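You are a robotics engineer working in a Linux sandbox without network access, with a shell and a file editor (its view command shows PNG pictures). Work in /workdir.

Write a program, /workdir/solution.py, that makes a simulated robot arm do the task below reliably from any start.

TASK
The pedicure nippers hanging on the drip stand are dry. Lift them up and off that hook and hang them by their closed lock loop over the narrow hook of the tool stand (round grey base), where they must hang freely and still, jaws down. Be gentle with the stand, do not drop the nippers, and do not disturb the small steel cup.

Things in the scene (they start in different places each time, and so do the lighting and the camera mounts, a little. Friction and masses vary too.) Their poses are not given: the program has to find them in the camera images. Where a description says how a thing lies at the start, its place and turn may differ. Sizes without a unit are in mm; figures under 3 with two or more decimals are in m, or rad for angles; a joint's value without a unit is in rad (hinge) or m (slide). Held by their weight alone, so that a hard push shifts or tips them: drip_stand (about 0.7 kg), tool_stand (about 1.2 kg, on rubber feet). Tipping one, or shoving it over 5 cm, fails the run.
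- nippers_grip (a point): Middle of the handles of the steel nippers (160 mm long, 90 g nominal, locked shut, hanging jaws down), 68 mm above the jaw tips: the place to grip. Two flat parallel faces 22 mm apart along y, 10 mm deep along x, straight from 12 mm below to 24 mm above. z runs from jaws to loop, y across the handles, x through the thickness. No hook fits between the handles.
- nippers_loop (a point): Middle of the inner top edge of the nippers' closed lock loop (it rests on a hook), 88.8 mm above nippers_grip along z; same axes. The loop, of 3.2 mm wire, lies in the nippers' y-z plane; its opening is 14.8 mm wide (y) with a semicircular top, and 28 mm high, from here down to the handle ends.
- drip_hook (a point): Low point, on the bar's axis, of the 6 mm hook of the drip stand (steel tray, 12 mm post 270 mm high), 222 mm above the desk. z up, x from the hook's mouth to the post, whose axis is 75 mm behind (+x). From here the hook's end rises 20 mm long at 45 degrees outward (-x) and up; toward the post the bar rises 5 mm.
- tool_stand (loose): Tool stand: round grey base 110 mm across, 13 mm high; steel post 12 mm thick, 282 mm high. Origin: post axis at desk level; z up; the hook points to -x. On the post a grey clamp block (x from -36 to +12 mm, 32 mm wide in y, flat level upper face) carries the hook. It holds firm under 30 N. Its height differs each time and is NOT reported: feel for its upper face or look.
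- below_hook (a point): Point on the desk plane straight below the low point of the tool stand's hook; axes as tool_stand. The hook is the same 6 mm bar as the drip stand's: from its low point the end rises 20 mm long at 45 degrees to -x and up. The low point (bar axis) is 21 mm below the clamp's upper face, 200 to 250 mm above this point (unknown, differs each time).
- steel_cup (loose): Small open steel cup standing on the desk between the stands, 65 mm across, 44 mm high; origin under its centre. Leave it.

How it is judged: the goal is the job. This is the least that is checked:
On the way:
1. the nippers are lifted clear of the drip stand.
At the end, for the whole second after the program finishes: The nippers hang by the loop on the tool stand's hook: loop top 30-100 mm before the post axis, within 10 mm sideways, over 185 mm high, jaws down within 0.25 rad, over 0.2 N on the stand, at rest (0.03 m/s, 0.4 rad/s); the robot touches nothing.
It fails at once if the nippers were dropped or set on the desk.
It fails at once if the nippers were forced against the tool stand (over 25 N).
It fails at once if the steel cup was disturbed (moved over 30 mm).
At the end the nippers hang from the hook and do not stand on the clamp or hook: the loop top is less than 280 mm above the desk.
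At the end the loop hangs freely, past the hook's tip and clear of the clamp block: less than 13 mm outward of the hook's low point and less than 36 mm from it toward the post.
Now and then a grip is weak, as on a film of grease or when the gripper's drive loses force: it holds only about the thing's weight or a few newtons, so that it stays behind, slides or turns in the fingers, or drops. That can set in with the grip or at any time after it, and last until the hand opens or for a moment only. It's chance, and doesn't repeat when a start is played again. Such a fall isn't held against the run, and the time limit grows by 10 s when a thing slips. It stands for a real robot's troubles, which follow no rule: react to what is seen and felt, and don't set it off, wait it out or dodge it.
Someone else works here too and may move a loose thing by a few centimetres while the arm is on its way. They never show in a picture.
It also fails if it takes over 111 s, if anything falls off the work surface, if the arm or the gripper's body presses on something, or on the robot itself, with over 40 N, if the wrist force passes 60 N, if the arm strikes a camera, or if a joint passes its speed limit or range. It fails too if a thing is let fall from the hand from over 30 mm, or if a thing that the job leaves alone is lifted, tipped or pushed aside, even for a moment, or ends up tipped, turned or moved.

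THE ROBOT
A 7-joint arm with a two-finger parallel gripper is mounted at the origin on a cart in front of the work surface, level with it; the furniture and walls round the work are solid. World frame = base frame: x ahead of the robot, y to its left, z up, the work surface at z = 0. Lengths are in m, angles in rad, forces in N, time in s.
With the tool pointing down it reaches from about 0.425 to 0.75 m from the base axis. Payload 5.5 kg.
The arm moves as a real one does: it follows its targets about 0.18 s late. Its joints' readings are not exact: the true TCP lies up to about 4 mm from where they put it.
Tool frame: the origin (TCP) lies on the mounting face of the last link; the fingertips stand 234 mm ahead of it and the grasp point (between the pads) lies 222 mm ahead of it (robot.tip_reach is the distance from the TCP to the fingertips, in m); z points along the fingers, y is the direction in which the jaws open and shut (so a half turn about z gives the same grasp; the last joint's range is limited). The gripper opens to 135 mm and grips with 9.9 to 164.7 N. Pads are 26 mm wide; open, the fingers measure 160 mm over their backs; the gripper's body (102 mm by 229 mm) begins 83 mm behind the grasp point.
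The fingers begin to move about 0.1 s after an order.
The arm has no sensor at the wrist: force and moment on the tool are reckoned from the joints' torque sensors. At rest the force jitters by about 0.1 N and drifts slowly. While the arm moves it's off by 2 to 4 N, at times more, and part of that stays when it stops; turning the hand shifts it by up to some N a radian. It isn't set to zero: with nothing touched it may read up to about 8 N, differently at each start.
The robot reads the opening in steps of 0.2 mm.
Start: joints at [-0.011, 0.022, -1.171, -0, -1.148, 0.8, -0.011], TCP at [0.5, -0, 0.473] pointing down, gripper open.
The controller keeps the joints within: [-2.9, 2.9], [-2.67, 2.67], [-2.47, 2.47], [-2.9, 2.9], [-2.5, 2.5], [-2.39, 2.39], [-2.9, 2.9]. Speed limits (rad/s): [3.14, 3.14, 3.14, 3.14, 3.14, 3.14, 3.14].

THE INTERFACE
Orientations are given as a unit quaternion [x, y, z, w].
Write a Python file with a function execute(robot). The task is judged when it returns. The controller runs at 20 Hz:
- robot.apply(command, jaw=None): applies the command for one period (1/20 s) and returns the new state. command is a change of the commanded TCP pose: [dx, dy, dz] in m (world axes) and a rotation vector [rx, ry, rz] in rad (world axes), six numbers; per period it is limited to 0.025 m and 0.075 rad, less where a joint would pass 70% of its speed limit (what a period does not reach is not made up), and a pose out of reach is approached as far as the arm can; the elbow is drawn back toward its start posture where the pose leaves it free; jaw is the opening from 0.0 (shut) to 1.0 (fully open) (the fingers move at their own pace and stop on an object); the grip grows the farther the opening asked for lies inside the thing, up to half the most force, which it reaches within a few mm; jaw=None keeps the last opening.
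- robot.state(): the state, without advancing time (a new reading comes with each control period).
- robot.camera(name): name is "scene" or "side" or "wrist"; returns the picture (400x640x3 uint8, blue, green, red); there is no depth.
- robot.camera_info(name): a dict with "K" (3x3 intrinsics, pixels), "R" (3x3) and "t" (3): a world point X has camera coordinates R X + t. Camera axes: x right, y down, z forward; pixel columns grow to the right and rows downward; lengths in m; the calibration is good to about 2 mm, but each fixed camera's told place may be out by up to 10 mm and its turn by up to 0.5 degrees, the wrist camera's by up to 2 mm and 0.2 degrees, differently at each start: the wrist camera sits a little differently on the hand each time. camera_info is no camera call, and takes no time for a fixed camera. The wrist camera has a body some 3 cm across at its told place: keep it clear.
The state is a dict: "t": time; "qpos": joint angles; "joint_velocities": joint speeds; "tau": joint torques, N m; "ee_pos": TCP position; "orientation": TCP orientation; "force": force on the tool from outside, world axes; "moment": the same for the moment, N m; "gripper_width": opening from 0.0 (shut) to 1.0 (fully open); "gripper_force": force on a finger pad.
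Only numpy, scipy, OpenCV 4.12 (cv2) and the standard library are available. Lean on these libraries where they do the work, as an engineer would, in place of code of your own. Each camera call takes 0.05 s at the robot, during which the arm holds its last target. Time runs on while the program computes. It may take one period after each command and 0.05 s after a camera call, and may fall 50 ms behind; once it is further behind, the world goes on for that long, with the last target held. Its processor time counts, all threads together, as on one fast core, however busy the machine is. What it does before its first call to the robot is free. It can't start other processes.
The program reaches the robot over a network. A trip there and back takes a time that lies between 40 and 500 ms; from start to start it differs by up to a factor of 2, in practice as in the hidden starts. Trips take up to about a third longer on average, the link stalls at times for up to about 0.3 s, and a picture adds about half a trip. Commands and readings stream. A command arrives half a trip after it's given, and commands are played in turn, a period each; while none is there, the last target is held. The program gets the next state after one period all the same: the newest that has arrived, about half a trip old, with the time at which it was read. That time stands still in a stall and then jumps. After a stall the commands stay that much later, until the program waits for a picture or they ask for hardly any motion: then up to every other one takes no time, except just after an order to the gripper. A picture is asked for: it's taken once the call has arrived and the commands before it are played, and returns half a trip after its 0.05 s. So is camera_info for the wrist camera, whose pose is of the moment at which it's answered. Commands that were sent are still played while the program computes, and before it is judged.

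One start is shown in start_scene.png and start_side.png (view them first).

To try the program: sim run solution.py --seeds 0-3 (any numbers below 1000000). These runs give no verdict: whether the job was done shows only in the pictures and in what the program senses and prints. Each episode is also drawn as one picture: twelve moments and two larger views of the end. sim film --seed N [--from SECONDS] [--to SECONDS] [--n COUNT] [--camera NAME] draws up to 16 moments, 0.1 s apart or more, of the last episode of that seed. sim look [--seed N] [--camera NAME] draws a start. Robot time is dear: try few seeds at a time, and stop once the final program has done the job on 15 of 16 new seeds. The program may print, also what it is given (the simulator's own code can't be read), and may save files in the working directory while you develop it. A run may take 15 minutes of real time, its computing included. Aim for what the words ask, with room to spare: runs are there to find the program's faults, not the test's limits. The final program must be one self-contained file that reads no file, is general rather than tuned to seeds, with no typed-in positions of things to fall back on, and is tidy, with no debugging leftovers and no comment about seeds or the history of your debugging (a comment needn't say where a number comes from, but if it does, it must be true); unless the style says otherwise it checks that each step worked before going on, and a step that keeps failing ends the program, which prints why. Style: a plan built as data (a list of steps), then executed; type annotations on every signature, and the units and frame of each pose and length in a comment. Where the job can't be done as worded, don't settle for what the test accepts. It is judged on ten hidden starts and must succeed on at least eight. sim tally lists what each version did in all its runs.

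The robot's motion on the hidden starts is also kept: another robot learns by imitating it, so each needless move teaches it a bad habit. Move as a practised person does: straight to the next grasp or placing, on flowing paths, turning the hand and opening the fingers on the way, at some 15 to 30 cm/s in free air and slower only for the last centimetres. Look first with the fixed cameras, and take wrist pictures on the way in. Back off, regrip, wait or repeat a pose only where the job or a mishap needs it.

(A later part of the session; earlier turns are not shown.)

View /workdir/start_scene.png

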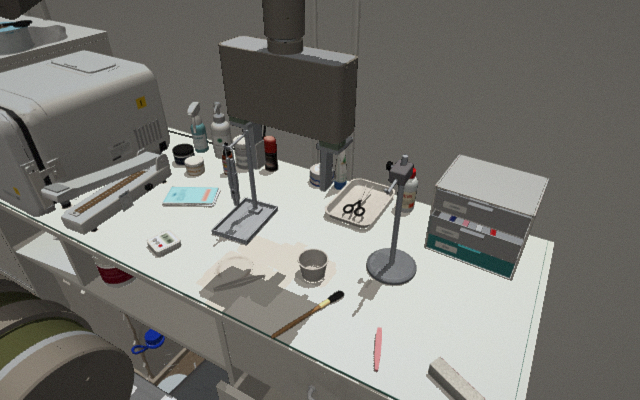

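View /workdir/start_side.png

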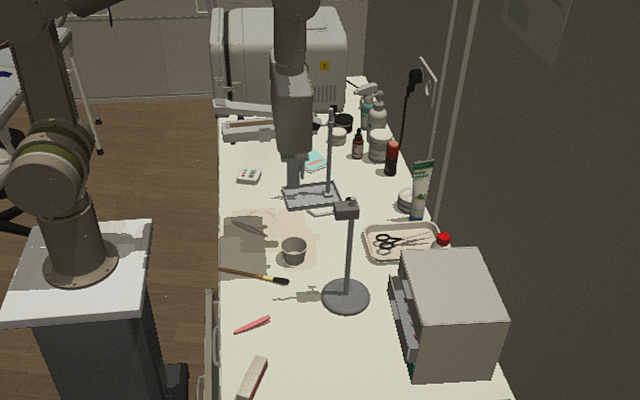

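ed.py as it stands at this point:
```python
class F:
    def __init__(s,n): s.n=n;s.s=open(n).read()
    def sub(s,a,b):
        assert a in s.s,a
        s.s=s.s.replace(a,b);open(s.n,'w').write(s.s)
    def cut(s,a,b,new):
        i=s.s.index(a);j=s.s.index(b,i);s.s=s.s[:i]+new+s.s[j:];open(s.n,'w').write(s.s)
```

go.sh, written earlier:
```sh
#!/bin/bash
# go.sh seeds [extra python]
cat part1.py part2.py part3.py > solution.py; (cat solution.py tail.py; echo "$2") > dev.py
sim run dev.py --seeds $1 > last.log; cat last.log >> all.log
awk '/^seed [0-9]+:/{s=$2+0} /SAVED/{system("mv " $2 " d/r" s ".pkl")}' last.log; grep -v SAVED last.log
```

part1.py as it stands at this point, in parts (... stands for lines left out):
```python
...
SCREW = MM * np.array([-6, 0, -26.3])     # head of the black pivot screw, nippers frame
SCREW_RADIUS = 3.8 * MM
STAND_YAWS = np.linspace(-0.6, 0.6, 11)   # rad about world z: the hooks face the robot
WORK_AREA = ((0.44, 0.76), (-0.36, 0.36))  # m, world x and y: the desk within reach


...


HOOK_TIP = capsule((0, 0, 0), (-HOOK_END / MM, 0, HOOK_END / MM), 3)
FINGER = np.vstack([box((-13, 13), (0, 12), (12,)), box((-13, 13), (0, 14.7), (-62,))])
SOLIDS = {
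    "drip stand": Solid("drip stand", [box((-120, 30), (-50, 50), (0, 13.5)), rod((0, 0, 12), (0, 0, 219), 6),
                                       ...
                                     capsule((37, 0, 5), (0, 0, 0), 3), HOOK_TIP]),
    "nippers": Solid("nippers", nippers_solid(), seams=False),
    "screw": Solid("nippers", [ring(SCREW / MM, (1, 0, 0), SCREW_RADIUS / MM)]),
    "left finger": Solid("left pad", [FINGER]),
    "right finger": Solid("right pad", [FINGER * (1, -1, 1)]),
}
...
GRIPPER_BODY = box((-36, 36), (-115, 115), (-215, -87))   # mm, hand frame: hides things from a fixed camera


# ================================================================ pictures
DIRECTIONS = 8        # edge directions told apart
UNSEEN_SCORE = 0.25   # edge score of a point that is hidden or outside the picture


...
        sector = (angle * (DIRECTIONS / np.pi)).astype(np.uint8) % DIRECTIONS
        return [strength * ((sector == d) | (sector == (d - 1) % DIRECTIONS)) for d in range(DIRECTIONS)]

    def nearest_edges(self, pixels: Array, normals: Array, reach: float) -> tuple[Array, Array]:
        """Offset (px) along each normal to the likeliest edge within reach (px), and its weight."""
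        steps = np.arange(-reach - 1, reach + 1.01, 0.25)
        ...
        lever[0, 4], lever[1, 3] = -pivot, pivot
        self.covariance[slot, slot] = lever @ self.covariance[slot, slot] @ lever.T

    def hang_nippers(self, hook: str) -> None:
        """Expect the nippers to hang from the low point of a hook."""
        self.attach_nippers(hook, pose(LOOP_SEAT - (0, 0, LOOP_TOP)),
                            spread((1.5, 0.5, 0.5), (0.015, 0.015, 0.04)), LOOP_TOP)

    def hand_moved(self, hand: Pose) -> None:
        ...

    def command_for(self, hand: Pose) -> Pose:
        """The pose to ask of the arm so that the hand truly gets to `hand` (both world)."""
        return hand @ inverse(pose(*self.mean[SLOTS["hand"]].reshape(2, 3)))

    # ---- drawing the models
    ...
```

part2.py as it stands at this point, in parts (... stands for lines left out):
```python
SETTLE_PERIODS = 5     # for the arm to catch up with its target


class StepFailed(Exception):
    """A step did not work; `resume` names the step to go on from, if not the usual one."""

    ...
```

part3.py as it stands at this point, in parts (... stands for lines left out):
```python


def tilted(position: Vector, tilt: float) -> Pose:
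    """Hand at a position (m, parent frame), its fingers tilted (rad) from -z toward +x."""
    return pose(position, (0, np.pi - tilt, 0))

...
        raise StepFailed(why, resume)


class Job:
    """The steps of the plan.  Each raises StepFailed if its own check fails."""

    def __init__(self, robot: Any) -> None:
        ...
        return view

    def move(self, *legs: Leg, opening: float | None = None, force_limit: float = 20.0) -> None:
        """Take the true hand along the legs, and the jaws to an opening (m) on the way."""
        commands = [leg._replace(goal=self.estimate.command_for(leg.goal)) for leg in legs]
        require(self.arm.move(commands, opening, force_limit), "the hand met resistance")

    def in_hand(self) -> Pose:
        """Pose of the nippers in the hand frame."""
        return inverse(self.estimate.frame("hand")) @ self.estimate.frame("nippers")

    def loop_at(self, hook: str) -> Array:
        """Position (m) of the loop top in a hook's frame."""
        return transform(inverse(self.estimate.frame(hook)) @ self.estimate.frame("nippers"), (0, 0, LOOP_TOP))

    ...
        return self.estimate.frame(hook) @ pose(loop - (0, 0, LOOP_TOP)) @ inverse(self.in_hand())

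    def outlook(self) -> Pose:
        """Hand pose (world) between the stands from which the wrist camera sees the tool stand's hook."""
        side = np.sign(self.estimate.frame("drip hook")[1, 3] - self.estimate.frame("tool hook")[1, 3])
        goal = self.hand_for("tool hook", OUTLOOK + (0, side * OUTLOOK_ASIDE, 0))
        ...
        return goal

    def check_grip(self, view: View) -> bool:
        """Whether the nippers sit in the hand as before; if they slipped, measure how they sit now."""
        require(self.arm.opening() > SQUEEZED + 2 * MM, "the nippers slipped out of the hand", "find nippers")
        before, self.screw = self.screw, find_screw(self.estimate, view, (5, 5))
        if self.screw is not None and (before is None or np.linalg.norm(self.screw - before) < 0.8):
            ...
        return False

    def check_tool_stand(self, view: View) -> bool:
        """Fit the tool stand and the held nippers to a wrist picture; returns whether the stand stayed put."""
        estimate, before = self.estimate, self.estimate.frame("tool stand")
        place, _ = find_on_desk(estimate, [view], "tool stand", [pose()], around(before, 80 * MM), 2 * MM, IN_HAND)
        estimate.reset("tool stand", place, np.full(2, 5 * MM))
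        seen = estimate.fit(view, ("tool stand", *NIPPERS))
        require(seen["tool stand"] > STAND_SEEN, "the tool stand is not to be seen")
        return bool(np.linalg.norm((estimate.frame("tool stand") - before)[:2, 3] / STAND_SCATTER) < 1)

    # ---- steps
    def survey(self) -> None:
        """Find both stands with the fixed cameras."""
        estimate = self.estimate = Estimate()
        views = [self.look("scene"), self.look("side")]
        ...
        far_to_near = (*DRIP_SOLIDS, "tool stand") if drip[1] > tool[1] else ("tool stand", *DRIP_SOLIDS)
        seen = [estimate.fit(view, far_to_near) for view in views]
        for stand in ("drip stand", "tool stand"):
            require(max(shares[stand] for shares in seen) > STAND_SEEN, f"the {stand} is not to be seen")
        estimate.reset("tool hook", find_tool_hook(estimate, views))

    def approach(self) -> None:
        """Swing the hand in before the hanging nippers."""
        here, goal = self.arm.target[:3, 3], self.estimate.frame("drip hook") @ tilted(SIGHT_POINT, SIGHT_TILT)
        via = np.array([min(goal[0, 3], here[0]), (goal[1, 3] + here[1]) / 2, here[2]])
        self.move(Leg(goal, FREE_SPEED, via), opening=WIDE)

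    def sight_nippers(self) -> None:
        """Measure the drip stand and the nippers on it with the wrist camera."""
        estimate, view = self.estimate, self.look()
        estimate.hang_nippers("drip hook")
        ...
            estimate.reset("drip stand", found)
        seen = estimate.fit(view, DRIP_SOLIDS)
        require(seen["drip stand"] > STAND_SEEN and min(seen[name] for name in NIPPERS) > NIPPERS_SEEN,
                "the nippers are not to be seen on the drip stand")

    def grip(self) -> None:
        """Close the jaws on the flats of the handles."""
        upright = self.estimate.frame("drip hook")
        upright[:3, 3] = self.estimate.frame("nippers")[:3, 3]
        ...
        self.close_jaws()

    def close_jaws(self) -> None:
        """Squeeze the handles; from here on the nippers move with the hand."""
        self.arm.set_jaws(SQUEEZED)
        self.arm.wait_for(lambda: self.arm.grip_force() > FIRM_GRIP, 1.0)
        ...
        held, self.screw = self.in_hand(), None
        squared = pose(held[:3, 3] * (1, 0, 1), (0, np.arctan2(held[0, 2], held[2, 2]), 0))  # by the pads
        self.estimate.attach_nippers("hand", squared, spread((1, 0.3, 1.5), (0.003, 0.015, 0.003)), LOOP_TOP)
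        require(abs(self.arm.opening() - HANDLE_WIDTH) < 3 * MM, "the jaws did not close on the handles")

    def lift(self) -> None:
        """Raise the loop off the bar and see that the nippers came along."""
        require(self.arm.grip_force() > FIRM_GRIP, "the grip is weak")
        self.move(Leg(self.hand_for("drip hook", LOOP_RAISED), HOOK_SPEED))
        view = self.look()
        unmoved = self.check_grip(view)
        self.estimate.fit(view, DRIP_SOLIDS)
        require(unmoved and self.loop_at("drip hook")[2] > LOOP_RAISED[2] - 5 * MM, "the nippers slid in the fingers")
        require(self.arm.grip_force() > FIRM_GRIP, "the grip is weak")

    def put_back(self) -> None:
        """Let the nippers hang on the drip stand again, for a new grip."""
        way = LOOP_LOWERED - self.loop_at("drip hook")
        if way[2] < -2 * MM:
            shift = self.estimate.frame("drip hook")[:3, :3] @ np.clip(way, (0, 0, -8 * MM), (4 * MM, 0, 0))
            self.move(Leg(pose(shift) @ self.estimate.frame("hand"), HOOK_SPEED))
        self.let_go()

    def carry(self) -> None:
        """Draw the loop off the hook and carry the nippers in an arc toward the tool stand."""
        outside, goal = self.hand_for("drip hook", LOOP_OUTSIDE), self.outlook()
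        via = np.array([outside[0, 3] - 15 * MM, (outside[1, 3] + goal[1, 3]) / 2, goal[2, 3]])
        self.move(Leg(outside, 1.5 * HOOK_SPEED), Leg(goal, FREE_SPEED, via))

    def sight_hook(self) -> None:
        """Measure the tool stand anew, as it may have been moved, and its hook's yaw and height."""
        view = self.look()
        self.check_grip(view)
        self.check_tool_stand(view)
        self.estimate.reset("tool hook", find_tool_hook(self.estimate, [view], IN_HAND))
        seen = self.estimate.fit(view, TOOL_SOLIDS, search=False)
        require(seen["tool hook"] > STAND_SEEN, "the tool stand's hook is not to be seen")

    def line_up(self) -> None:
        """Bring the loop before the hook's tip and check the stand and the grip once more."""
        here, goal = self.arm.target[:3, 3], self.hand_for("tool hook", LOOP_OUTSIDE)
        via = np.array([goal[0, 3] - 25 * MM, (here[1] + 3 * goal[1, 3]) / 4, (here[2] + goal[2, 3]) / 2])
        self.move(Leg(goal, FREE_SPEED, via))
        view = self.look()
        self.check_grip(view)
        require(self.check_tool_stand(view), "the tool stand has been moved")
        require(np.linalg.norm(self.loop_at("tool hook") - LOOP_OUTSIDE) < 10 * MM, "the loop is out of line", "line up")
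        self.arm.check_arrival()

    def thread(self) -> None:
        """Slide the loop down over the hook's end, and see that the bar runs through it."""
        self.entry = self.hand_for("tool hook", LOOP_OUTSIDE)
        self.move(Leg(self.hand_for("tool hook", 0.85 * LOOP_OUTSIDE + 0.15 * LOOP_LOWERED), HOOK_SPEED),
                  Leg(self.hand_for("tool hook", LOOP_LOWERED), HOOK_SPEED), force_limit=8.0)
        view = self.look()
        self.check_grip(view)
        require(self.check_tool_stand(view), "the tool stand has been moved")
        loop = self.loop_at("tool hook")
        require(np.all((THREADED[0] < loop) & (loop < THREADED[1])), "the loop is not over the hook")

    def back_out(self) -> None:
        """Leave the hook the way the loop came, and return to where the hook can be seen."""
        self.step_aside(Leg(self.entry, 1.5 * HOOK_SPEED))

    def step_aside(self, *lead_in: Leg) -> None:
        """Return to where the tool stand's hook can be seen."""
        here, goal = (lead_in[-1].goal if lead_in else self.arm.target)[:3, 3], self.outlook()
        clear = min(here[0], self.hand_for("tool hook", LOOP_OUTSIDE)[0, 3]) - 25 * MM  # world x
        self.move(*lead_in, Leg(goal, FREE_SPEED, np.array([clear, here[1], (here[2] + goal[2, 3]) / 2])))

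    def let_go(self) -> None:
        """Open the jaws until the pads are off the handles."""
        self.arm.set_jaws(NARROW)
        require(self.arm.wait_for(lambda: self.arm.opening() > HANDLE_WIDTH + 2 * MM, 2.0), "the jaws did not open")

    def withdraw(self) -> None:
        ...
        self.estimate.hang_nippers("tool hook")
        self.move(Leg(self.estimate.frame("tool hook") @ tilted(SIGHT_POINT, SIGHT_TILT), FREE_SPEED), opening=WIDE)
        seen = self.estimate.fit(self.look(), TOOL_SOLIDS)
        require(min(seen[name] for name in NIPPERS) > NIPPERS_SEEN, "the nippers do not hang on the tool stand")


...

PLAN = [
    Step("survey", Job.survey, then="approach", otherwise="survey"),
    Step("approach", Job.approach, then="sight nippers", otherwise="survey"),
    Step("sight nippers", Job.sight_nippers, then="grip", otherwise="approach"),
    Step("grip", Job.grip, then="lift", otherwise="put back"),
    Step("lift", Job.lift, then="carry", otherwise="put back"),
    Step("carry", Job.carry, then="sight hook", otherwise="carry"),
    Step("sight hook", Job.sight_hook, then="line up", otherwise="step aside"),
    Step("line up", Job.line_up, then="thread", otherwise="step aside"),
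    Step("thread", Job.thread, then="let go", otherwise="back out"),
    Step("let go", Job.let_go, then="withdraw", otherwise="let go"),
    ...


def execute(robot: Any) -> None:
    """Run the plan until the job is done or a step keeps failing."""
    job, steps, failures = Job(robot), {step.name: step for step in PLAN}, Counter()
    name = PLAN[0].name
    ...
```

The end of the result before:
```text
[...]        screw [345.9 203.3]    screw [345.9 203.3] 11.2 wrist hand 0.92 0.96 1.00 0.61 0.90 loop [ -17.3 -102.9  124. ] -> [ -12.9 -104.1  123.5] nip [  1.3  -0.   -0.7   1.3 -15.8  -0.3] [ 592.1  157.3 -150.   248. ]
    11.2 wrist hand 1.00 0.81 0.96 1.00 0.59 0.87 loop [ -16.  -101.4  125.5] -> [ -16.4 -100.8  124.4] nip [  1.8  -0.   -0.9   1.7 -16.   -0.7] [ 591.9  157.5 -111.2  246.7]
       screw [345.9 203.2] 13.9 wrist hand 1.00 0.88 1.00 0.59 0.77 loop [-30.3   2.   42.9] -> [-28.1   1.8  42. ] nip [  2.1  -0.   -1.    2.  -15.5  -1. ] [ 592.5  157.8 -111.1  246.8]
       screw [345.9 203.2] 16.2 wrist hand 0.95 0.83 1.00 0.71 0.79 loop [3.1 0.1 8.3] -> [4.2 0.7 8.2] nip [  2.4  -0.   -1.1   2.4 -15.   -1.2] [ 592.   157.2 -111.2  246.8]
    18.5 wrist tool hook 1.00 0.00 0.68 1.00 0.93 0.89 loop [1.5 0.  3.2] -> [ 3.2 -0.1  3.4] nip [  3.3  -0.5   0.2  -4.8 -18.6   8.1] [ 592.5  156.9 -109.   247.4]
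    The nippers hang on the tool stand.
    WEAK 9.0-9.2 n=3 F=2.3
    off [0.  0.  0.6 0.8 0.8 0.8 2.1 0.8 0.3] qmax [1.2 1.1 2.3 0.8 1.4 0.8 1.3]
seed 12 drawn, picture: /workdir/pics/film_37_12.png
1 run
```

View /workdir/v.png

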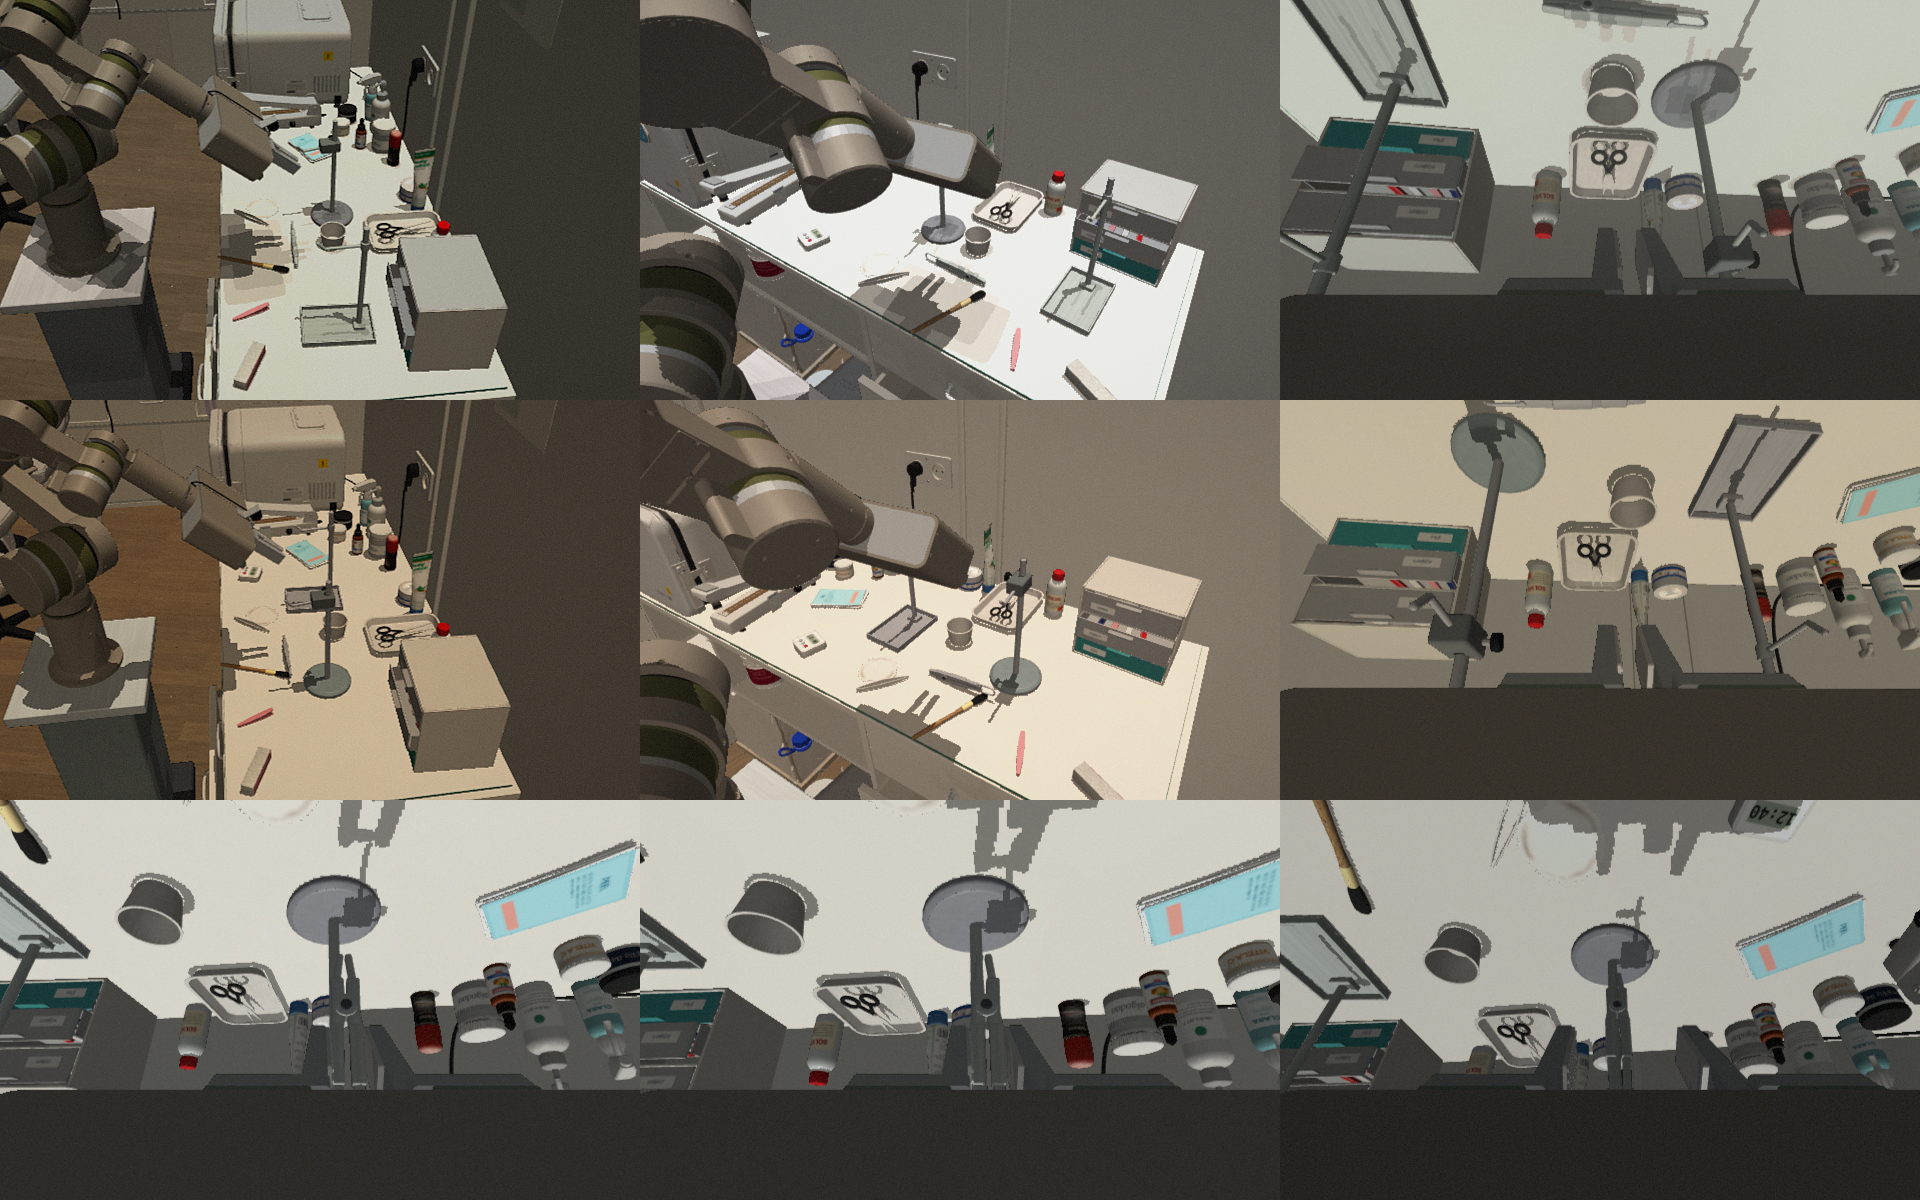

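```bash
cd /workdir; python3 - <<'E'
from ed import F
f=F('part1.py')
f.sub('''    "left finger": Solid(''','''    "cup": Solid("world", [np.vstack([ring((0, 0, 0), (0, 0, 1), 25, 24), CUP_RIM]), CUP_RIM]),
    "left finger": Solid(''')
f.sub("FINGER = np","CUP_RIM = ring((0, 0, 44), (0, 0, 1), 32.5, 24)\nFINGER = np")
f.sub("    def nearest_edges(",'''    def keep_new_edges(self, earlier: View) -> None:
        """Forget the edges that an earlier picture from the same place had too."""
        self.edges = [np.maximum(new - 1.5 * cv2.dilate(old, np.ones((3, 3))), 0)
                      for new, old in zip(self.edges, earlier.edges)]

    def nearest_edges(''')
f.sub("WORK_AREA = ((0.44, 0.76)","WORK_AREA = ((0.41, 0.75)")
f=F('part2.py')
f.cut("class StepFailed","class Leg","")
E
cat > part3.py <<'E'

# ================================================================ the job
GRIP_TILT = np.radians(49)             # of the fingers from straight down: the gripper's body clears the hook
SIGHT_TILT = np.radians(38)            # the same while looking at the hanging nippers
HANG_TILTS = np.radians((45, 55))      # its range at a hook, however the nippers sit in the hand
GRIP_POINT = MM * np.array([-6, 0, 2])       # grasp point, nippers frame
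GRIP_APPROACH = MM * np.array([-28, 0, 20])  # the same, where the slow approach begins
SIGHT_POINT = MM * np.array([-62, 0, -30])   # grasp point, hook frame, to see the hanging nippers
OUTLOOK = MM * np.array([-46, 15, 38])       # grasp point, hook frame, high enough to see the hook ...
OUTLOOK_ASIDE = 120 * MM                     # ... and this far along hook y, to see past the fingers
CROSSING_X = 0.50                            # m, world x: nearer in, the wrist passes over the base
WIDE, NARROW, SQUEEZED = 64 * MM, 40 * MM, 12 * MM  # openings, along hand y
FIRM_GRIP = 40.0                             # N on a pad

# Stations of the loop top in the hook frame.  They lie on one line along the hook's
# end, because the joints stick and the hand strays wherever it changes direction.
LOOP_OUTSIDE = MM * np.array([-30, 0, 42])
LOOP_RAISED = MM * np.array([-3, 0, 15])
LOOP_LOWERED = MM * np.array([3, 0, 7.5])
THREADED = MM * np.array([(-10, -5, -1), (25, 5, 24)])  # its bounds, hook frame, with the bar through the loop

STAND_SCATTER = MM * np.array([12, 7])  # world x, y: how far two measurements of a still stand may differ
STAND_SEEN, NIPPERS_SEEN = 0.55, 0.45   # least share of an outline that must lie on edges
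SCREW_STILL = 0.8                       # px in the wrist picture: less than this is no motion
DRIP_SOLIDS = ("drip stand", "drip hook", *NIPPERS)
TOOL_SOLIDS = ("tool stand", "tool hook", *NIPPERS)
IN_HAND = (*FINGERS, "nippers")

# Picking up fallen nippers.
LYING = [pose((0, 0, 5.5 * MM), (0, 0, heading)) @ pose(turn=(0, np.pi / 2, 0))  # world, over its origin
         for heading in np.linspace(-np.pi, np.pi, 48, endpoint=False)]
PICK_LEANS = np.radians((24, 16, 8, 0))  # of the hand from upright toward the loop, best first
PICK_HIGH, PICK_LOW = 0.32, 0.07         # m back along hand z: above the stands, and above the cup
PICK_TURN = 2.7                          # rad: most that the last joint is asked to turn
HAND_SPACE = MM * np.array([  # corners of boxes, hand frame, that the hand sweeps on its way down
    [(-19, -41, -500), (19, 41, 10)], [(-44, -124, -500), (44, 124, -75)],   # fingers, body
    [(-78, -28, -500), (0, 28, -75)], [(0, -45, -500), (110, 10, -155)]])    # fitting on the body, camera


class StepFailed(Exception):
    """A step did not work."""


class NippersLost(StepFailed):
    """The nippers are not where the step needs them."""


def require(condition: bool, why: str, failure: type[StepFailed] = StepFailed) -> None:
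    if not condition:
        raise failure(why)


def tilted(position: Vector, tilt: float) -> Pose:
    """Hand at a position (m, parent frame), its fingers tilted (rad) from -z toward +x."""
    return pose(position, (0, np.pi - tilt, 0))


class Job:
    """The steps of the plan.  Each raises StepFailed if its own check fails."""

    def __init__(self, robot: Any) -> None:
        self.arm = Arm(robot)
        self.estimate = Estimate()
        self.first_views: list[View] = []  # the fixed cameras' pictures of the start
        self.screw: Array | None = None    # px: where the wrist camera last saw the nippers' screw
        self.entry = np.eye(4)             # hand pose (world) from which the threading began
        self.obstacles = np.zeros((0, 3))  # m, world frame: points on the stands and the cup

    # ---- helpers
    def look(self, camera: str = "wrist") -> View:
        view = self.arm.picture(camera)
        self.estimate.hand_moved(view.hand)
        return view

    def move(self, *legs: Leg, opening: float | None = None, force_limit: float = 20.0) -> None:
        """Take the true hand along the legs, and the jaws to an opening (m) on the way."""
        commands = [leg._replace(goal=self.estimate.command_for(leg.goal)) for leg in legs]
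        require(self.arm.move(commands, opening, force_limit), "the hand met resistance")

    def in_hand(self) -> Pose:
        """Pose of the nippers in the hand frame."""
        return inverse(self.estimate.frame("hand")) @ self.estimate.frame("nippers")

    def loop_at(self, hook: str) -> Array:
        """Position (m) of the loop top in a hook's frame."""
        return transform(inverse(self.estimate.frame(hook)) @ self.estimate.frame("nippers"), (0, 0, LOOP_TOP))

    def hand_for(self, hook: str, loop: Array) -> Pose:
        """Hand pose (world) that holds the nippers jaws down with the loop top at `loop` (m, hook frame)."""
        held = self.in_hand()
        tilt = np.clip(np.arctan2(-held[0, 2], -held[2, 2]), *HANG_TILTS)
        return self.estimate.frame(hook) @ tilted(loop, tilt) @ pose(-transform(held, (0, 0, LOOP_TOP)))

    def outlook(self) -> Pose:
        """Hand pose (world) between the stands from which the wrist camera sees the tool stand's hook."""
        hook = self.estimate.frame("tool hook")
        side = np.sign(self.estimate.frame("drip hook")[1, 3] - hook[1, 3])
        goal = hook @ tilted(OUTLOOK + (0, side * OUTLOOK_ASIDE, 0), GRIP_TILT)
        goal[0, 3] += np.clip(CROSSING_X - goal[0, 3], 0, 35 * MM)
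        return goal

    def close_jaws(self) -> None:
        """Squeeze the handles; from here on the nippers move with the hand."""
        self.arm.set_jaws(SQUEEZED)
        self.arm.wait_for(lambda: self.arm.grip_force() > FIRM_GRIP, 1.2)
        self.estimate.hand_moved(self.arm.hand())
        held, self.screw = self.in_hand(), None
        squared = pose(held[:3, 3] * (1, 0, 1), (0, np.arctan2(held[0, 2], held[2, 2]), 0))  # by the pads
        self.estimate.attach_nippers("hand", squared, spread((1, 0.3, 1.5), (0.003, 0.015, 0.003)), LOOP_TOP)
        require(abs(self.arm.opening() - HANDLE_WIDTH) < 3 * MM, "the jaws did not close on the handles")
        require(self.arm.grip_force() > FIRM_GRIP, "the grip is weak")

    def check_grip(self, view: View) -> bool:
        """Whether the nippers sit in the hand as before; if they slipped, measure how they sit now."""
        require(self.arm.opening() > SQUEEZED + 2 * MM, "the nippers slipped out of the hand", NippersLost)
        before, self.screw = self.screw, find_screw(self.estimate, view, (5, 5))
        if self.screw is not None and (before is None or np.linalg.norm(self.screw - before) < SCREW_STILL):
            return True
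        self.screw = find_screw(self.estimate, view, (14, 130))
        side = self.look("side")
        self.estimate.attach_nippers("hand", find_in_hand(self.estimate, [view, side], self.screw),
                                     spread((3, 0.2, 3), (0.003, 0.04, 0.003)))
        self.estimate.fit(side, ("nippers",), search=False)
        return False

    def check_tool_stand(self, view: View) -> bool:
        """Fit the tool stand and the held nippers to a wrist picture; returns whether the stand stayed put."""
        estimate, before = self.estimate, self.estimate.frame("tool stand")
        place, _ = find_on_desk(estimate, [view], "tool stand", [pose()], around(before, 80 * MM), 2 * MM, IN_HAND)
        estimate.reset("tool stand", place, np.full(2, 5 * MM))
        seen = estimate.fit(view, ("tool stand", *NIPPERS))
        if seen["tool stand"] < STAND_SEEN:
            estimate.reset("tool stand", before[:2, 3])
            raise StepFailed("the tool stand is not to be seen")
        return bool(np.linalg.norm((estimate.frame("tool stand") - before)[:2, 3] / STAND_SCATTER) < 1)

    # ---- the steps of the job
    def survey(self) -> None:
        """Find both stands with the fixed cameras."""
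        estimate = self.estimate = Estimate()
        views = self.first_views = [self.look("scene"), self.look("side")]
        drip = find_drip_stand(estimate, views, WORK_AREA, 7 * MM)
        tool, _ = find_on_desk(estimate, views, "tool stand", [pose()], WORK_AREA, 6 * MM)
        estimate.reset("drip stand", drip)
        estimate.reset("tool stand", tool)
        estimate.hang_nippers("drip hook")
        far_to_near = (*DRIP_SOLIDS, "tool stand") if drip[1] > tool[1] else ("tool stand", *DRIP_SOLIDS)
        seen = [estimate.fit(view, far_to_near) for view in views]
        for stand in ("drip stand", "tool stand"):
            require(max(shares[stand] for shares in seen) > STAND_SEEN, f"the {stand} is not to be seen")
        estimate.reset("tool hook", find_tool_hook(estimate, views))

    def approach(self) -> None:
        """Swing the hand in before the hanging nippers."""
        here, goal = self.arm.target[:3, 3], self.estimate.frame("drip hook") @ tilted(SIGHT_POINT, SIGHT_TILT)
        via = np.array([min(goal[0, 3], here[0]), (goal[1, 3] + 2 * here[1]) / 3, here[2]])
        self.move(Leg(goal, FREE_SPEED, via), opening=WIDE)

    def sight_nippers(self) -> None:
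        """Measure the drip stand and the nippers on it with the wrist camera."""
        estimate, view = self.estimate, self.look()
        estimate.hang_nippers("drip hook")
        expected = estimate.frame("drip stand")
        found = find_drip_stand(estimate, [view], around(expected, 60 * MM), 3 * MM)
        if np.linalg.norm(found[:2] - expected[:2, 3]) > 10 * MM:
            estimate.reset("drip stand", found)
        seen = estimate.fit(view, DRIP_SOLIDS)
        require(seen["drip stand"] > STAND_SEEN and min(seen[name] for name in NIPPERS) > NIPPERS_SEEN,
                "the nippers are not to be seen on the drip stand")
        self.arm.check_arrival()

    def grip(self) -> None:
        """Close the jaws on the flats of the handles."""
        upright = self.estimate.frame("drip hook")
        upright[:3, 3] = self.estimate.frame("nippers")[:3, 3]
        before, goal = (upright @ tilted(point, GRIP_TILT) for point in (GRIP_APPROACH, GRIP_POINT))
        lead_in = [Leg(before, FREE_SPEED)] if distance(self.arm.target, goal) > distance(before, goal) else []
        self.move(*lead_in, Leg(goal, NEAR_SPEED), opening=NARROW)
        self.close_jaws()

    def lift(self) -> None:
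        """Raise the loop off the bar and see that the nippers came along."""
        self.move(Leg(self.hand_for("drip hook", LOOP_RAISED), HOOK_SPEED))
        view = self.look()
        unmoved = self.check_grip(view)
        self.estimate.fit(view, DRIP_SOLIDS)
        require(unmoved and self.loop_at("drip hook")[2] > LOOP_RAISED[2] - 5 * MM, "the nippers slid in the fingers")
        require(self.arm.grip_force() > FIRM_GRIP, "the grip is weak")

    def carry(self) -> None:
        """Draw the loop off the hook and carry the nippers in an arc toward the tool stand."""
        outside, goal = self.hand_for("drip hook", LOOP_OUTSIDE), self.outlook()
        via = np.array([outside[0, 3] - 20 * MM, (outside[1, 3] + goal[1, 3]) / 2, goal[2, 3]])
        self.move(Leg(outside, 1.5 * HOOK_SPEED), Leg(goal, FREE_SPEED, via))

    def sight_hook(self) -> None:
        """Measure the tool stand anew, as it may have been moved, and its hook's yaw and height."""
        view = self.look()
        self.check_grip(view)
        self.check_tool_stand(view)
        known = self.estimate.mean[SLOTS["tool hook"]].copy()
        self.estimate.reset("tool hook", find_tool_hook(self.estimate, [view], IN_HAND))
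        if self.estimate.fit(view, TOOL_SOLIDS, search=False)["tool hook"] < STAND_SEEN:
            self.estimate.reset("tool hook", known)
            raise StepFailed("the tool stand's hook is not to be seen")

    def line_up(self) -> None:
        """Bring the loop before the hook's tip and check the stand and the grip once more."""
        here, goal = self.arm.target[:3, 3], self.hand_for("tool hook", LOOP_OUTSIDE)
        via = np.array([goal[0, 3] - 25 * MM, (here[1] + 3 * goal[1, 3]) / 4, (here[2] + goal[2, 3]) / 2])
        self.move(Leg(goal, FREE_SPEED, via))
        view = self.look()
        self.check_grip(view)
        require(self.check_tool_stand(view), "the tool stand has been moved")
        self.arm.check_arrival()

    def thread(self) -> None:
        """Slide the loop down over the hook's end, and see that the bar runs through it."""
        self.entry = self.hand_for("tool hook", LOOP_OUTSIDE)
        in_line = np.linalg.norm(self.loop_at("tool hook") - LOOP_OUTSIDE) < 9 * MM
        lead_in = self.hand_for("tool hook", 0.8 * LOOP_OUTSIDE + 0.2 * LOOP_LOWERED) if in_line else self.entry
        self.move(Leg(lead_in, HOOK_SPEED), Leg(self.hand_for("tool hook", LOOP_LOWERED), HOOK_SPEED), force_limit=8.0)
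        view = self.look()
        self.check_grip(view)
        require(self.check_tool_stand(view), "the tool stand has been moved")
        loop = self.loop_at("tool hook")
        require(np.all((THREADED[0] < loop) & (loop < THREADED[1])), "the loop is not over the hook")

    def let_go(self) -> None:
        """Open the jaws until the pads are off the handles."""
        self.arm.set_jaws(NARROW)
        require(self.arm.wait_for(lambda: self.arm.opening() > HANDLE_WIDTH + 2 * MM, 2.0), "the jaws did not open")

    def withdraw(self) -> None:
        """Back the open hand away from the nippers."""
        self.move(Leg(self.estimate.frame("tool hook") @ tilted(SIGHT_POINT, SIGHT_TILT), FREE_SPEED), opening=WIDE)

    def confirm(self) -> None:
        """Watch the nippers until they are seen to hang still on the tool stand."""
        screw = None
        for _ in range(12):
            view = self.look()
            self.estimate.hang_nippers("tool hook")
            before, screw = screw, find_screw(self.estimate, view, (25, 25))
            if before is not None and screw is not None and np.linalg.norm(screw - before) < SCREW_STILL:
                self.estimate.hang_nippers("tool hook", play=6.0)
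                seen = self.estimate.fit(view, TOOL_SOLIDS)
                if min(seen[name] for name in NIPPERS) > NIPPERS_SEEN:
                    return
        require(screw is not None, "the nippers do not hang on the tool stand", NippersLost)
        raise StepFailed("the nippers do not hang still")

    # ---- the steps after a mishap
    def put_back(self) -> None:
        """Let the nippers hang on the drip stand again, for a new grip."""
        way = LOOP_LOWERED - self.loop_at("drip hook")  # m, hook frame
        if self.estimate.holder == "hand" and way[2] < -2 * MM:
            shift = self.estimate.frame("drip hook")[:3, :3] @ np.clip(way, (0, 0, -8 * MM), (4 * MM, 0, 0))
            self.move(Leg(pose(shift) @ self.estimate.frame("hand"), HOOK_SPEED))
        self.let_go()

    def back_out(self) -> None:
        """Leave the hook the way the loop came, and return to where the hook can be seen."""
        self.step_aside(Leg(self.entry, 1.5 * HOOK_SPEED))

    def step_aside(self, *lead_in: Leg) -> None:
        """Return to where the tool stand's hook can be seen."""
        here, goal = (lead_in[-1].goal if lead_in else self.arm.target)[:3, 3], self.outlook()
        retreat = min(0.4 * abs(goal[1, 3] - here[1]), 45 * MM)  # along world -x, to pass the hook's tip
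        self.move(*lead_in, Leg(goal, FREE_SPEED, np.array([here[0] - retreat, here[1], (here[2] + goal[2, 3]) / 2])))

    def find_fallen(self) -> None:
        """Find the fallen nippers, and what stands around them, with the fixed cameras."""
        estimate = self.estimate
        if distance(self.arm.target, self.outlook()) > 50 * MM:
            self.step_aside()
        views = [self.look("scene"), self.look("side")]
        cup, _ = find_on_desk(estimate, views, "cup", [pose()], WORK_AREA, 5 * MM)
        estimate.reset("tool stand", find_on_desk(estimate, views, "tool stand", [pose()], WORK_AREA, 4 * MM)[0])
        self.obstacles = np.vstack([surface_points("cup", pose((*cup, 0)))] + [
            surface_points(name, estimate.frame(name)) for name in DRIP_SOLIDS[:2] + TOOL_SOLIDS[:2]])
        for view, first in zip(views, self.first_views):
            view.keep_new_edges(first)
        require(self.fit_fallen(views, WORK_AREA, 5 * MM), "the nippers are not to be seen on the desk", NippersLost)

    def fit_fallen(self, views: Sequence[View], area: Sequence[Vector], step: float) -> bool:
        """Whether the nippers are found lying in an area (m, world x and y ranges), searched in steps (m)."""
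        place, posture = find_on_desk(self.estimate, views, "nippers", LYING, area, step)
        self.estimate.attach_nippers("world", pose((*place, 0)) @ LYING[posture], spread((2, 5, 5), (0.07, 0.03, 0.03)))
        return min([self.estimate.fit(view, NIPPERS)["nippers"] for view in views]) > NIPPERS_SEEN

    def pick_poses(self) -> tuple[Pose, Pose]:
        """Hand poses (world): gripping the fallen nippers clear of all else, and half turned, high above them."""
        nippers = self.estimate.frame("nippers")
        heading, bearing = np.arctan2(nippers[1, 2:], nippers[0, 2:])
        require(abs(heading - bearing) < PICK_TURN, "the hand cannot turn as far as the fallen nippers lie")
        half_turned = pose((*nippers[:2, 3], PICK_HIGH), (0, 0, heading / 2)) @ tilted((0, 0, 0), 0)
        for lean in PICK_LEANS:
            corner = (12 * np.cos(lean) + 13 * np.sin(lean)) * MM  # of a fingertip below the grasp point, world z
            hand = nippers @ tilted((1.5 * MM - corner, 0, 2 * MM), np.pi / 2 - lean)
            points = transform(inverse(hand), self.obstacles)[:, None]
            if not np.all((HAND_SPACE[:, 0] < points) & (points < HAND_SPACE[:, 1]), axis=2).any():
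                return hand, half_turned
        raise StepFailed("the fallen nippers lie too close to a stand or the cup")

    def hover(self) -> None:
        """Turn the hand above the fallen nippers and see which way round they lie."""
        hand, half_turned = self.pick_poses()
        lead_in = [Leg(half_turned, FREE_SPEED)] if np.linalg.norm(turn_between(self.arm.target, hand)) > 1 else []
        self.move(*lead_in, Leg(hand @ pose((0, 0, -PICK_HIGH)), FREE_SPEED), opening=WIDE)
        require(self.fit_fallen([self.look()], around(hand, 45 * MM), 2 * MM),
                "the fallen nippers are not below the hand", NippersLost)
        require(np.linalg.norm(turn_between(hand, self.pick_poses()[0])) < 0.5, "the nippers lie the other way round")
        self.arm.check_arrival()

    def pick_up(self) -> None:
        """Grip the fallen nippers by their handles and bring them to where the hook can be seen."""
        hand, half_turned = self.pick_poses()
        self.move(Leg(hand @ pose((0, 0, -PICK_LOW)), FREE_SPEED), opening=NARROW)
        require(self.estimate.fit(self.look(), NIPPERS)["nippers"] > NIPPERS_SEEN, "the fallen nippers are out of sight")
        hand, _ = self.pick_poses()
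        self.move(Leg(hand @ pose((0, 0, -15 * MM)), NEAR_SPEED), Leg(hand, HOOK_SPEED / 2), force_limit=8.0)
        self.close_jaws()
        self.move(Leg(hand @ pose((0, 0, -PICK_LOW)), NEAR_SPEED), Leg(hand @ pose((0, 0, -PICK_HIGH)), FREE_SPEED),
                  Leg(half_turned, FREE_SPEED), Leg(self.outlook(), FREE_SPEED))

    def rise(self) -> None:
        """After a failed pick-up, leave the nippers lying and raise the hand again."""
        require(self.arm.target[2, 3] < 30 * MM or self.estimate.holder == "world", "the hand is blocked", NippersLost)
        self.let_go()
        self.estimate.attach_nippers("world", self.estimate.frame("nippers"), spread(3, 0.05))
        self.move(Leg(self.pick_poses()[0] @ pose((0, 0, -PICK_HIGH)), FREE_SPEED))


# ================================================================ the plan
class Step(NamedTuple):
    name: str
    action: Callable[[Job], None]
    then: str               # the next step
    otherwise: str          # the step to go on from after a failure
    if_lost: str = "stop"   # the same, if the nippers are gone


PLAN = [
    Step("survey", Job.survey, then="approach", otherwise="survey"),
    Step("approach", Job.approach, then="sight nippers", otherwise="survey"),
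    Step("sight nippers", Job.sight_nippers, then="grip", otherwise="approach"),
    Step("grip", Job.grip, then="lift", otherwise="put back"),
    Step("lift", Job.lift, then="carry", otherwise="put back", if_lost="put back"),
    Step("carry", Job.carry, then="sight hook", otherwise="carry"),
    Step("sight hook", Job.sight_hook, then="line up", otherwise="step aside", if_lost="find fallen"),
    Step("line up", Job.line_up, then="thread", otherwise="step aside", if_lost="find fallen"),
    Step("thread", Job.thread, then="let go", otherwise="back out", if_lost="let go"),
    Step("let go", Job.let_go, then="withdraw", otherwise="let go"),
    Step("withdraw", Job.withdraw, then="confirm", otherwise="withdraw"),
    Step("confirm", Job.confirm, then="done", otherwise="confirm", if_lost="find fallen"),
    # Only after a mishap:
    Step("put back", Job.put_back, then="sight nippers", otherwise="put back"),
    Step("back out", Job.back_out, then="sight hook", otherwise="back out"),
    Step("step aside", Job.step_aside, then="sight hook", otherwise="step aside"),
    Step("find fallen", Job.find_fallen, then="hover", otherwise="find fallen", if_lost="approach"),
    Step("hover", Job.hover, then="pick up", otherwise="hover", if_lost="find fallen"),
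    Step("pick up", Job.pick_up, then="bring up", otherwise="rise"),
    Step("bring up", Job.bring_up, then="sight hook", otherwise="stop"),
    Step("rise", Job.rise, then="hover", otherwise="rise"),
]
MAX_FAILURES = 4  # of any one step


def execute(robot: Any) -> None:
    """Run the plan until the job is done or a step keeps failing."""
    job, steps, failures = Job(robot), {step.name: step for step in PLAN}, Counter()
    name = PLAN[0].name
    while name != "done":
        step = steps[name]
        try:
            step.action(job)
            name = step.then
        except StepFailed as failure:
            failures[step.name] += 1
            name = step.if_lost if isinstance(failure, NippersLost) else step.otherwise
            if name == "stop" or failures[step.name] >= MAX_FAILURES:
                print(f"Giving up at step '{step.name}': {failure}.")
                return
            print(f"Step '{step.name}': {failure}; going on with '{name}'.")
    print("The nippers hang still on the tool stand.")
E
python3 - <<'E'
from ed import F
f=F('part3.py')
f.cut('        self.move(Leg(hand @ pose((0, 0, -PICK_LOW)), NEAR_SPEED), Leg','        self.let_go()\n        self.estimate.attach','''
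    def bring_up(self) -> None:
        """Take the picked-up nippers back the way the hand came, to where the hook can be seen."""
        hand = self.estimate.frame("hand")
        self.move(Leg(hand @ pose((0, 0, -30 * MM)), NEAR_SPEED), Leg(hand @ pose((0, 0, -PICK_HIGH)), FREE_SPEED),
                  Leg(half_turned(hand, self.outlook()), FREE_SPEED), Leg(self.outlook(), FREE_SPEED))

    def rise(self) -> None:
        """After a failed pick-up, leave the nippers lying and raise the hand again."""
''')
f.sub('''    def pick_poses(self) -> tuple[Pose, Pose]:
        """Hand poses (world): gripping the fallen nippers clear of all else, and half turned, high above them."""''','''    def pick_pose(self) -> Pose:
        """Hand pose (world) that grips the fallen nippers, clear of the stands and the cup."""''')
f.cut("        half_turned = pose(","        for lean in","")
f.sub("return hand, half_turned","return hand")
f.sub("hand, half_turned = self.pick_poses()","hand = self.pick_pose()");f.sub("hand, _ = self.pick_poses()","hand = self.pick_pose()");f.sub("self.pick_poses()[0]","self.pick_pose()")
f.cut("        lead_in = [Leg(half_turned, ","        require(self.fit_fallen([self","""        here, above = self.arm.target, hand @ pose((0, 0, -PICK_HIGH))
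        lead_in = [Leg(half_turned(here, above), FREE_SPEED)] if np.linalg.norm(turn_between(here, above)) > 1 else []
        self.move(*lead_in, Leg(above, FREE_SPEED), opening=WIDE)
""")
f.sub(" by their handles and bring them to where the hook can be seen."," by their handles, after a closer look.")
f.sub("class Job:",'''def half_turned(start: Pose, end: Pose) -> Pose:
    """Upright hand pose, high between two others (all world), that keeps the last joint in its range."""
    yaw = np.mean([np.arctan2(-hand[0, 1], hand[1, 1]) for hand in (start, end)])
    return pose((*(start + end)[:2, 3] / 2, PICK_HIGH), (0, 0, yaw)) @ tilted((0, 0, 0), 0)


class Job:''')
f=F('part1.py')
f.sub('''def hang_nippers(self, hook: str) -> None:
        """Expect the nippers to hang from the low point of a hook."""''','''def hang_nippers(self, hook: str, play: float = 1.5) -> None:
        """Expect the nippers to hang from the low point of a hook, within `play` (mm, hook x)."""''')
f.sub("spread((1.5, 0.5, 0.5)","spread((play, 0.5, 0.5)")
f.sub("\n\n# ================================================================ pictures",'''

def surface_points(solid: str, placed: Pose) -> Array:
    """Points (m, world) on and in a solid at a pose: on lines between the vertices of each part."""
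    lines = [np.linspace(part, np.roll(part, shift, axis=0), 20).reshape(-1, 3)
             for part in SOLIDS[solid].parts for shift in (1, 2, len(part) // 2, 12)]
    return transform(placed, np.vstack(lines) * MM)


# ================================================================ pictures''')
E
./go.sh 16-18 "FAULT=loosen(4,28,8,34)" | cut -c1-220
```

```text
seed 16: ran (64.58 s, 3.17 s of it while the program computed)
  peaks (forces smoothed over 0.04 s; joint_speed as a share of its limit): {'wrist_N': 3.57, 'joint_speed': 0.45}
  printed:
    3.9 wrist drip hook 0.95 0.00 0.68 1.00 0.93 0.94 loop [1.5 0.  3.2] -> [2.2 0.1 3.3] nip [ 1.3  0.   0.1  0.  -6.8 -7. ] [610.1  71.8 120.  208. ]
       screw [345.3 209.3] 7.5 wrist hand 0.84 0.00 0.81 1.00 0.75 0.67 loop [-2.9 -0.1 15.7] -> [-1.4 -0.3 15.5] nip [ 0.7 -0.2 -0.8 -0.7 -6.1 -0.1] [609.7  71.8 120.  208. ]
    Step 'sight hook': the nippers slipped out of the hand; going on with 'find fallen'.
    16.6 wrist world 0.67 0.50 0.97 0.94 loop [ -46.5  165.3 -216.5] -> [ -50.5  163.7 -216.5] nip [-0.  -2.6  1.4 15.2  0.5 -2.1] [610.  72. 120. 208.]
    19.1 wrist world 0.49 0.43 0.97 0.95 loop [ -50.5  163.7 -216.5] -> [ -51.5  164.4 -216.6] nip [  0.1  -3.9   0.7  11.4   0.8 -15.8] [610.  72. 120. 208.]
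    Step 'pick up': the jaws did not close on the handles; going on with 'rise'.
    26.8 wrist world 0.44 0.20 0.97 0.95 loop [ -51.1  163.4 -216.5] -> [ -46.6  161.7 -216.6] nip [  0.1  -1.6   2.1 -68.8  -0.1  -5.3] [610.  72. 120. 208.]
    Step 'hover': the fallen nippers are not below the hand; going on with 'find fallen'.
    36.1 wrist world 0.54 0.30 0.97 0.98 loop [ -42.1  167.6 -216.5] -> [ -45.3  167.7 -216.6] nip [ 0.2 -0.7 -0.6 27.6 -1.1 -3.1] [610.  72. 120. 208.]
    38.7 wrist world 0.45 0.50 0.97 0.95 loop [ -45.3  167.7 -216.6] -> [ -46.3  168.8 -217.1] nip [  0.2  -1.2  -1.9  30.9   5.3 -21.7] [610.  72. 120. 208.]
    Step 'pick up': the jaws did not close on the handles; going on with 'rise'.
    46.5 wrist world 0.61 0.30 0.97 0.94 loop [ -42.3  166.2 -216.5] -> [ -41.4  169.  -216.4] nip [ -0.1  -3.7  -2.4 -58.   -0.7  -5. ] [610.  72. 120. 208.]
    49.2 wrist world 0.47 0.57 0.97 0.92 loop [ -41.4  169.  -216.4] -> [ -42.4  169.4 -216.3] nip [  0.4  -4.8  -3.  -59.6  -7.  -15.9] [610.  72. 120. 208.]
    Step 'pick up': the jaws did not close on the handles; going on with 'rise'.
    56.8 wrist world 0.61 0.40 0.97 0.95 loop [ -35.4  170.2 -216.5] -> [ -35.5  166.9 -216.6] nip [  0.   -3.8   3.1 -29.7   1.2  -6.3] [610.  72. 120. 208.]
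    59.3 wrist world 0.51 0.50 1.00 0.98 loop [ -35.5  166.9 -216.6] -> [ -36.8  167.  -216.6] nip [  0.4  -5.2   2.6 -33.   -3.3 -20.3] [610.  72. 120. 208.]
    Giving up at step 'pick up': the jaws did not close on the handles.
    WEAK 9.5-63.0 n=59 F=0.0
    off [0.  0.  0.8 0.8 0.8 0.8 0.9 0.8 0.8 0.9 0.9 1.  0.5 1.3 0.5 1.6 0.4 2. ] qmax [1.2 1.1 2.2 0.8 1.4 1.3 1.4]
seed 17: ran (13.47 s, 1.39 s of it while the program computed)
  peaks (forces smoothed over 0.04 s; joint_speed as a share of its limit): {'wrist_N': 2.09, 'joint_speed': 0.52}
  printed:
    3.4 wrist drip hook 0.96 0.00 0.83 1.00 0.96 0.90 loop [1.5 0.  3.2] -> [2.3 0.  3.3] nip [  1.7   0.    0.1   0.   -9.5 -26.1] [ 562.6 -145.2   60.   232. ]
       screw [345.8 206.9] 6.9 wrist hand 0.84 0.00 0.88 1.00 0.80 0.93 loop [-2.8  0.1 15.8] -> [-1.5 -0.4 15.8] nip [ 0.7 -0.2 -0.1 -0.6 -5.2 -0.2] [ 562.1 -145.1   60.   232. ]
    Step 'sight hook': the nippers slipped out of the hand; going on with 'find fallen'.
    Step 'hover': the fallen nippers lie too close to a stand or the cup; going on with 'hover'.
    Step 'hover': the fallen nippers lie too close to a stand or the cup; going on with 'hover'.
    Step 'hover': the fallen nippers lie too close to a stand or the cup; going on with 'hover'.
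    Giving up at step 'hover': the fallen nippers lie too close to a stand or the cup.
    WEAK 8.7-10.0 n=27 F=0.0
    off [0.  0.  0.7 0.8 1.1 0.6 0.8] qmax [1.  1.2 2.3 0.8 1.4 0.8 1.2]
seed 18: ran (83.5 s, 4.44 s of it while the program computed)
  peaks (forces smoothed over 0.04 s; joint_speed as a share of its limit): {'wrist_N': 41.12, 'joint_speed': 0.7}
  printed:
    4.1 wrist drip hook 0.94 0.00 0.93 1.00 0.96 0.85 loop [1.5 0.  3.2] -> [1.6 0.2 3.2] nip [  0.2   0.2  -0.    0.   -1.3 -28.4] [643.6 186.  -60.  218. ]
       screw [345.9 209.1] 7.9 wrist hand 0.93 0.00 0.83 1.00 0.78 0.70 loop [-2.9 -0.1 15.7] -> [-2.2 -1.2 15.6] nip [ 0.8 -0.3 -0.9 -3.  -8.5 -0.1] [643.6 186.  -60.  218. ]
    Step 'sight hook': the nippers slipped out of the hand; going on with 'find fallen'.
    17.8 wrist world 0.55 0.40 0.95 0.94 loop [ -40.   175.2 -216.5] -> [ -42.2  176.8 -216.5] nip [-0.  -0.  -1.4 24.1  0.8 -0.8] [646. 188. -60. 218.]
    20.5 wrist world 0.42 0.07 0.79 0.94 loop [ -42.2  176.8 -216.5] -> [ -43.9  176.6 -217.8] nip [  0.6  -0.6  -1.2  37.    8.2 -18. ] [646. 188. -60. 218.]
    Step 'pick up': the fallen nippers are out of sight; going on with 'rise'.
    23.7 wrist world 0.48 0.30 0.96 0.96 loop [ -39.5  175.2 -216.5] -> [ -42.2  176.6 -216.5] nip [-0.1 -0.3 -1.2 28.4  1.5  3.3] [646. 188. -60. 218.]
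    26.4 wrist world 0.40 0.36 0.81 0.94 loop [ -42.2  176.6 -216.5] -> [ -43.2  178.7 -217.5] nip [-0.  -0.6 -3.2 37.5 11.6 -5.6] [646. 188. -60. 218.]
    Step 'pick up': the fallen nippers are out of sight; going on with 'rise'.
    29.7 wrist world 0.54 0.30 0.91 0.94 loop [ -39.   177.2 -216.5] -> [ -43.6  178.1 -216.6] nip [-0.2 -0.6 -0.5 45.3  4.3 -6.7] [646. 188. -60. 218.]
    32.4 wrist world 0.46 0.36 0.71 0.95 loop [ -43.6  178.1 -216.6] -> [ -45.3  179.8 -217.1] nip [ -0.2  -1.4  -2.1  56.3  10.2 -33.4] [646. 188. -60. 218.]
    Step 'pick up': the hand met resistance; going on with 'rise'.
    37.9 wrist world 0.57 0.40 0.89 0.96 loop [ -29.   333.5 -216.5] -> [ -20.8  332.1 -216.8] nip [ 0.1 -2.8 -0.7 61.   2.   2.1] [646. 188. -60. 218.]
    Step 'hover': the nippers lie the other way round; going on with 'hover'.
    51.2 wrist world 0.00 0.00 0.93 0.96 loop [-166.4  207.9 -216.5] -> [-166.4  207.9 -216.5] nip [0. 0. 0. 0. 0. 0.] [646. 188. -60. 218.]
    Step 'hover': the fallen nippers are not below the hand; going on with 'find fallen'.
    62.8 wrist world 0.00 0.00 0.95 0.92 loop [-161.6  232.  -216.5] -> [-161.6  232.  -216.5] nip [0. 0. 0. 0. 0. 0.] [646. 188. -60. 218.]
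    Step 'hover': the fallen nippers are not below the hand; going on with 'find fallen'.
    Step 'find fallen': the nippers are not to be seen on the desk; going on with 'approach'.
    73.8 wrist drip hook 0.00 0.00 0.00 0.00 0.96 0.92 loop [1.5 0.  3.2] -> [1.5 0.  3.2] nip [0. 0. 0. 0. 0. 0.] [646. 188. -60. 218.]
    Step 'sight nippers': the nippers are not to be seen on the drip stand; going on with 'approach'.
    77.2 wrist drip hook 0.00 0.00 0.00 0.00 0.96 0.92 loop [ 1.5 -0.   3.2] -> [ 1.5 -0.   3.2] nip [0. 0. 0. 0. 0. 0.] [646. 188. -60. 218.]
    Step 'sight nippers': the nippers are not to be seen on the drip stand; going on with 'approach'.
    79.6 wrist drip hook 0.00 0.00 0.00 0.00 0.96 0.92 loop [1.5 0.  3.2] -> [1.5 0.  3.2] nip [0. 0. 0. 0. 0. 0.] [646. 188. -60. 218.]
    Step 'sight nippers': the nippers are not to be seen on the drip stand; going on with 'approach'.
    81.9 wrist drip hook 0.00 0.00 0.00 0.00 0.96 0.92 loop [1.5 0.  3.2] -> [1.5 0.  3.2] nip [0. 0. 0. 0. 0. 0.] [646. 188. -60. 218.]
    Giving up at step 'sight nippers': the nippers are not to be seen on the drip stand.
    WEAK 9.9-11.1 n=24 F=0.0
    off [  0.    0.    1.6   0.8   1.    0.8   0.8   0.6   0.7   1.1   1.6   1.    0.7   1.  516.6 719.3 718.7 678.9 749.5 749.2 704.  732.2 728.9 725.6] qmax [2.1 1.  2.3 2.9 2.5 2.4 2.9]
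seed 16 drawn, picture: /workdir/pics/film_40_16.png
seed 17 drawn, picture: /workdir/pics/film_40_17.png
seed 18 drawn, picture: /workdir/pics/film_40_18.png
3 run
```

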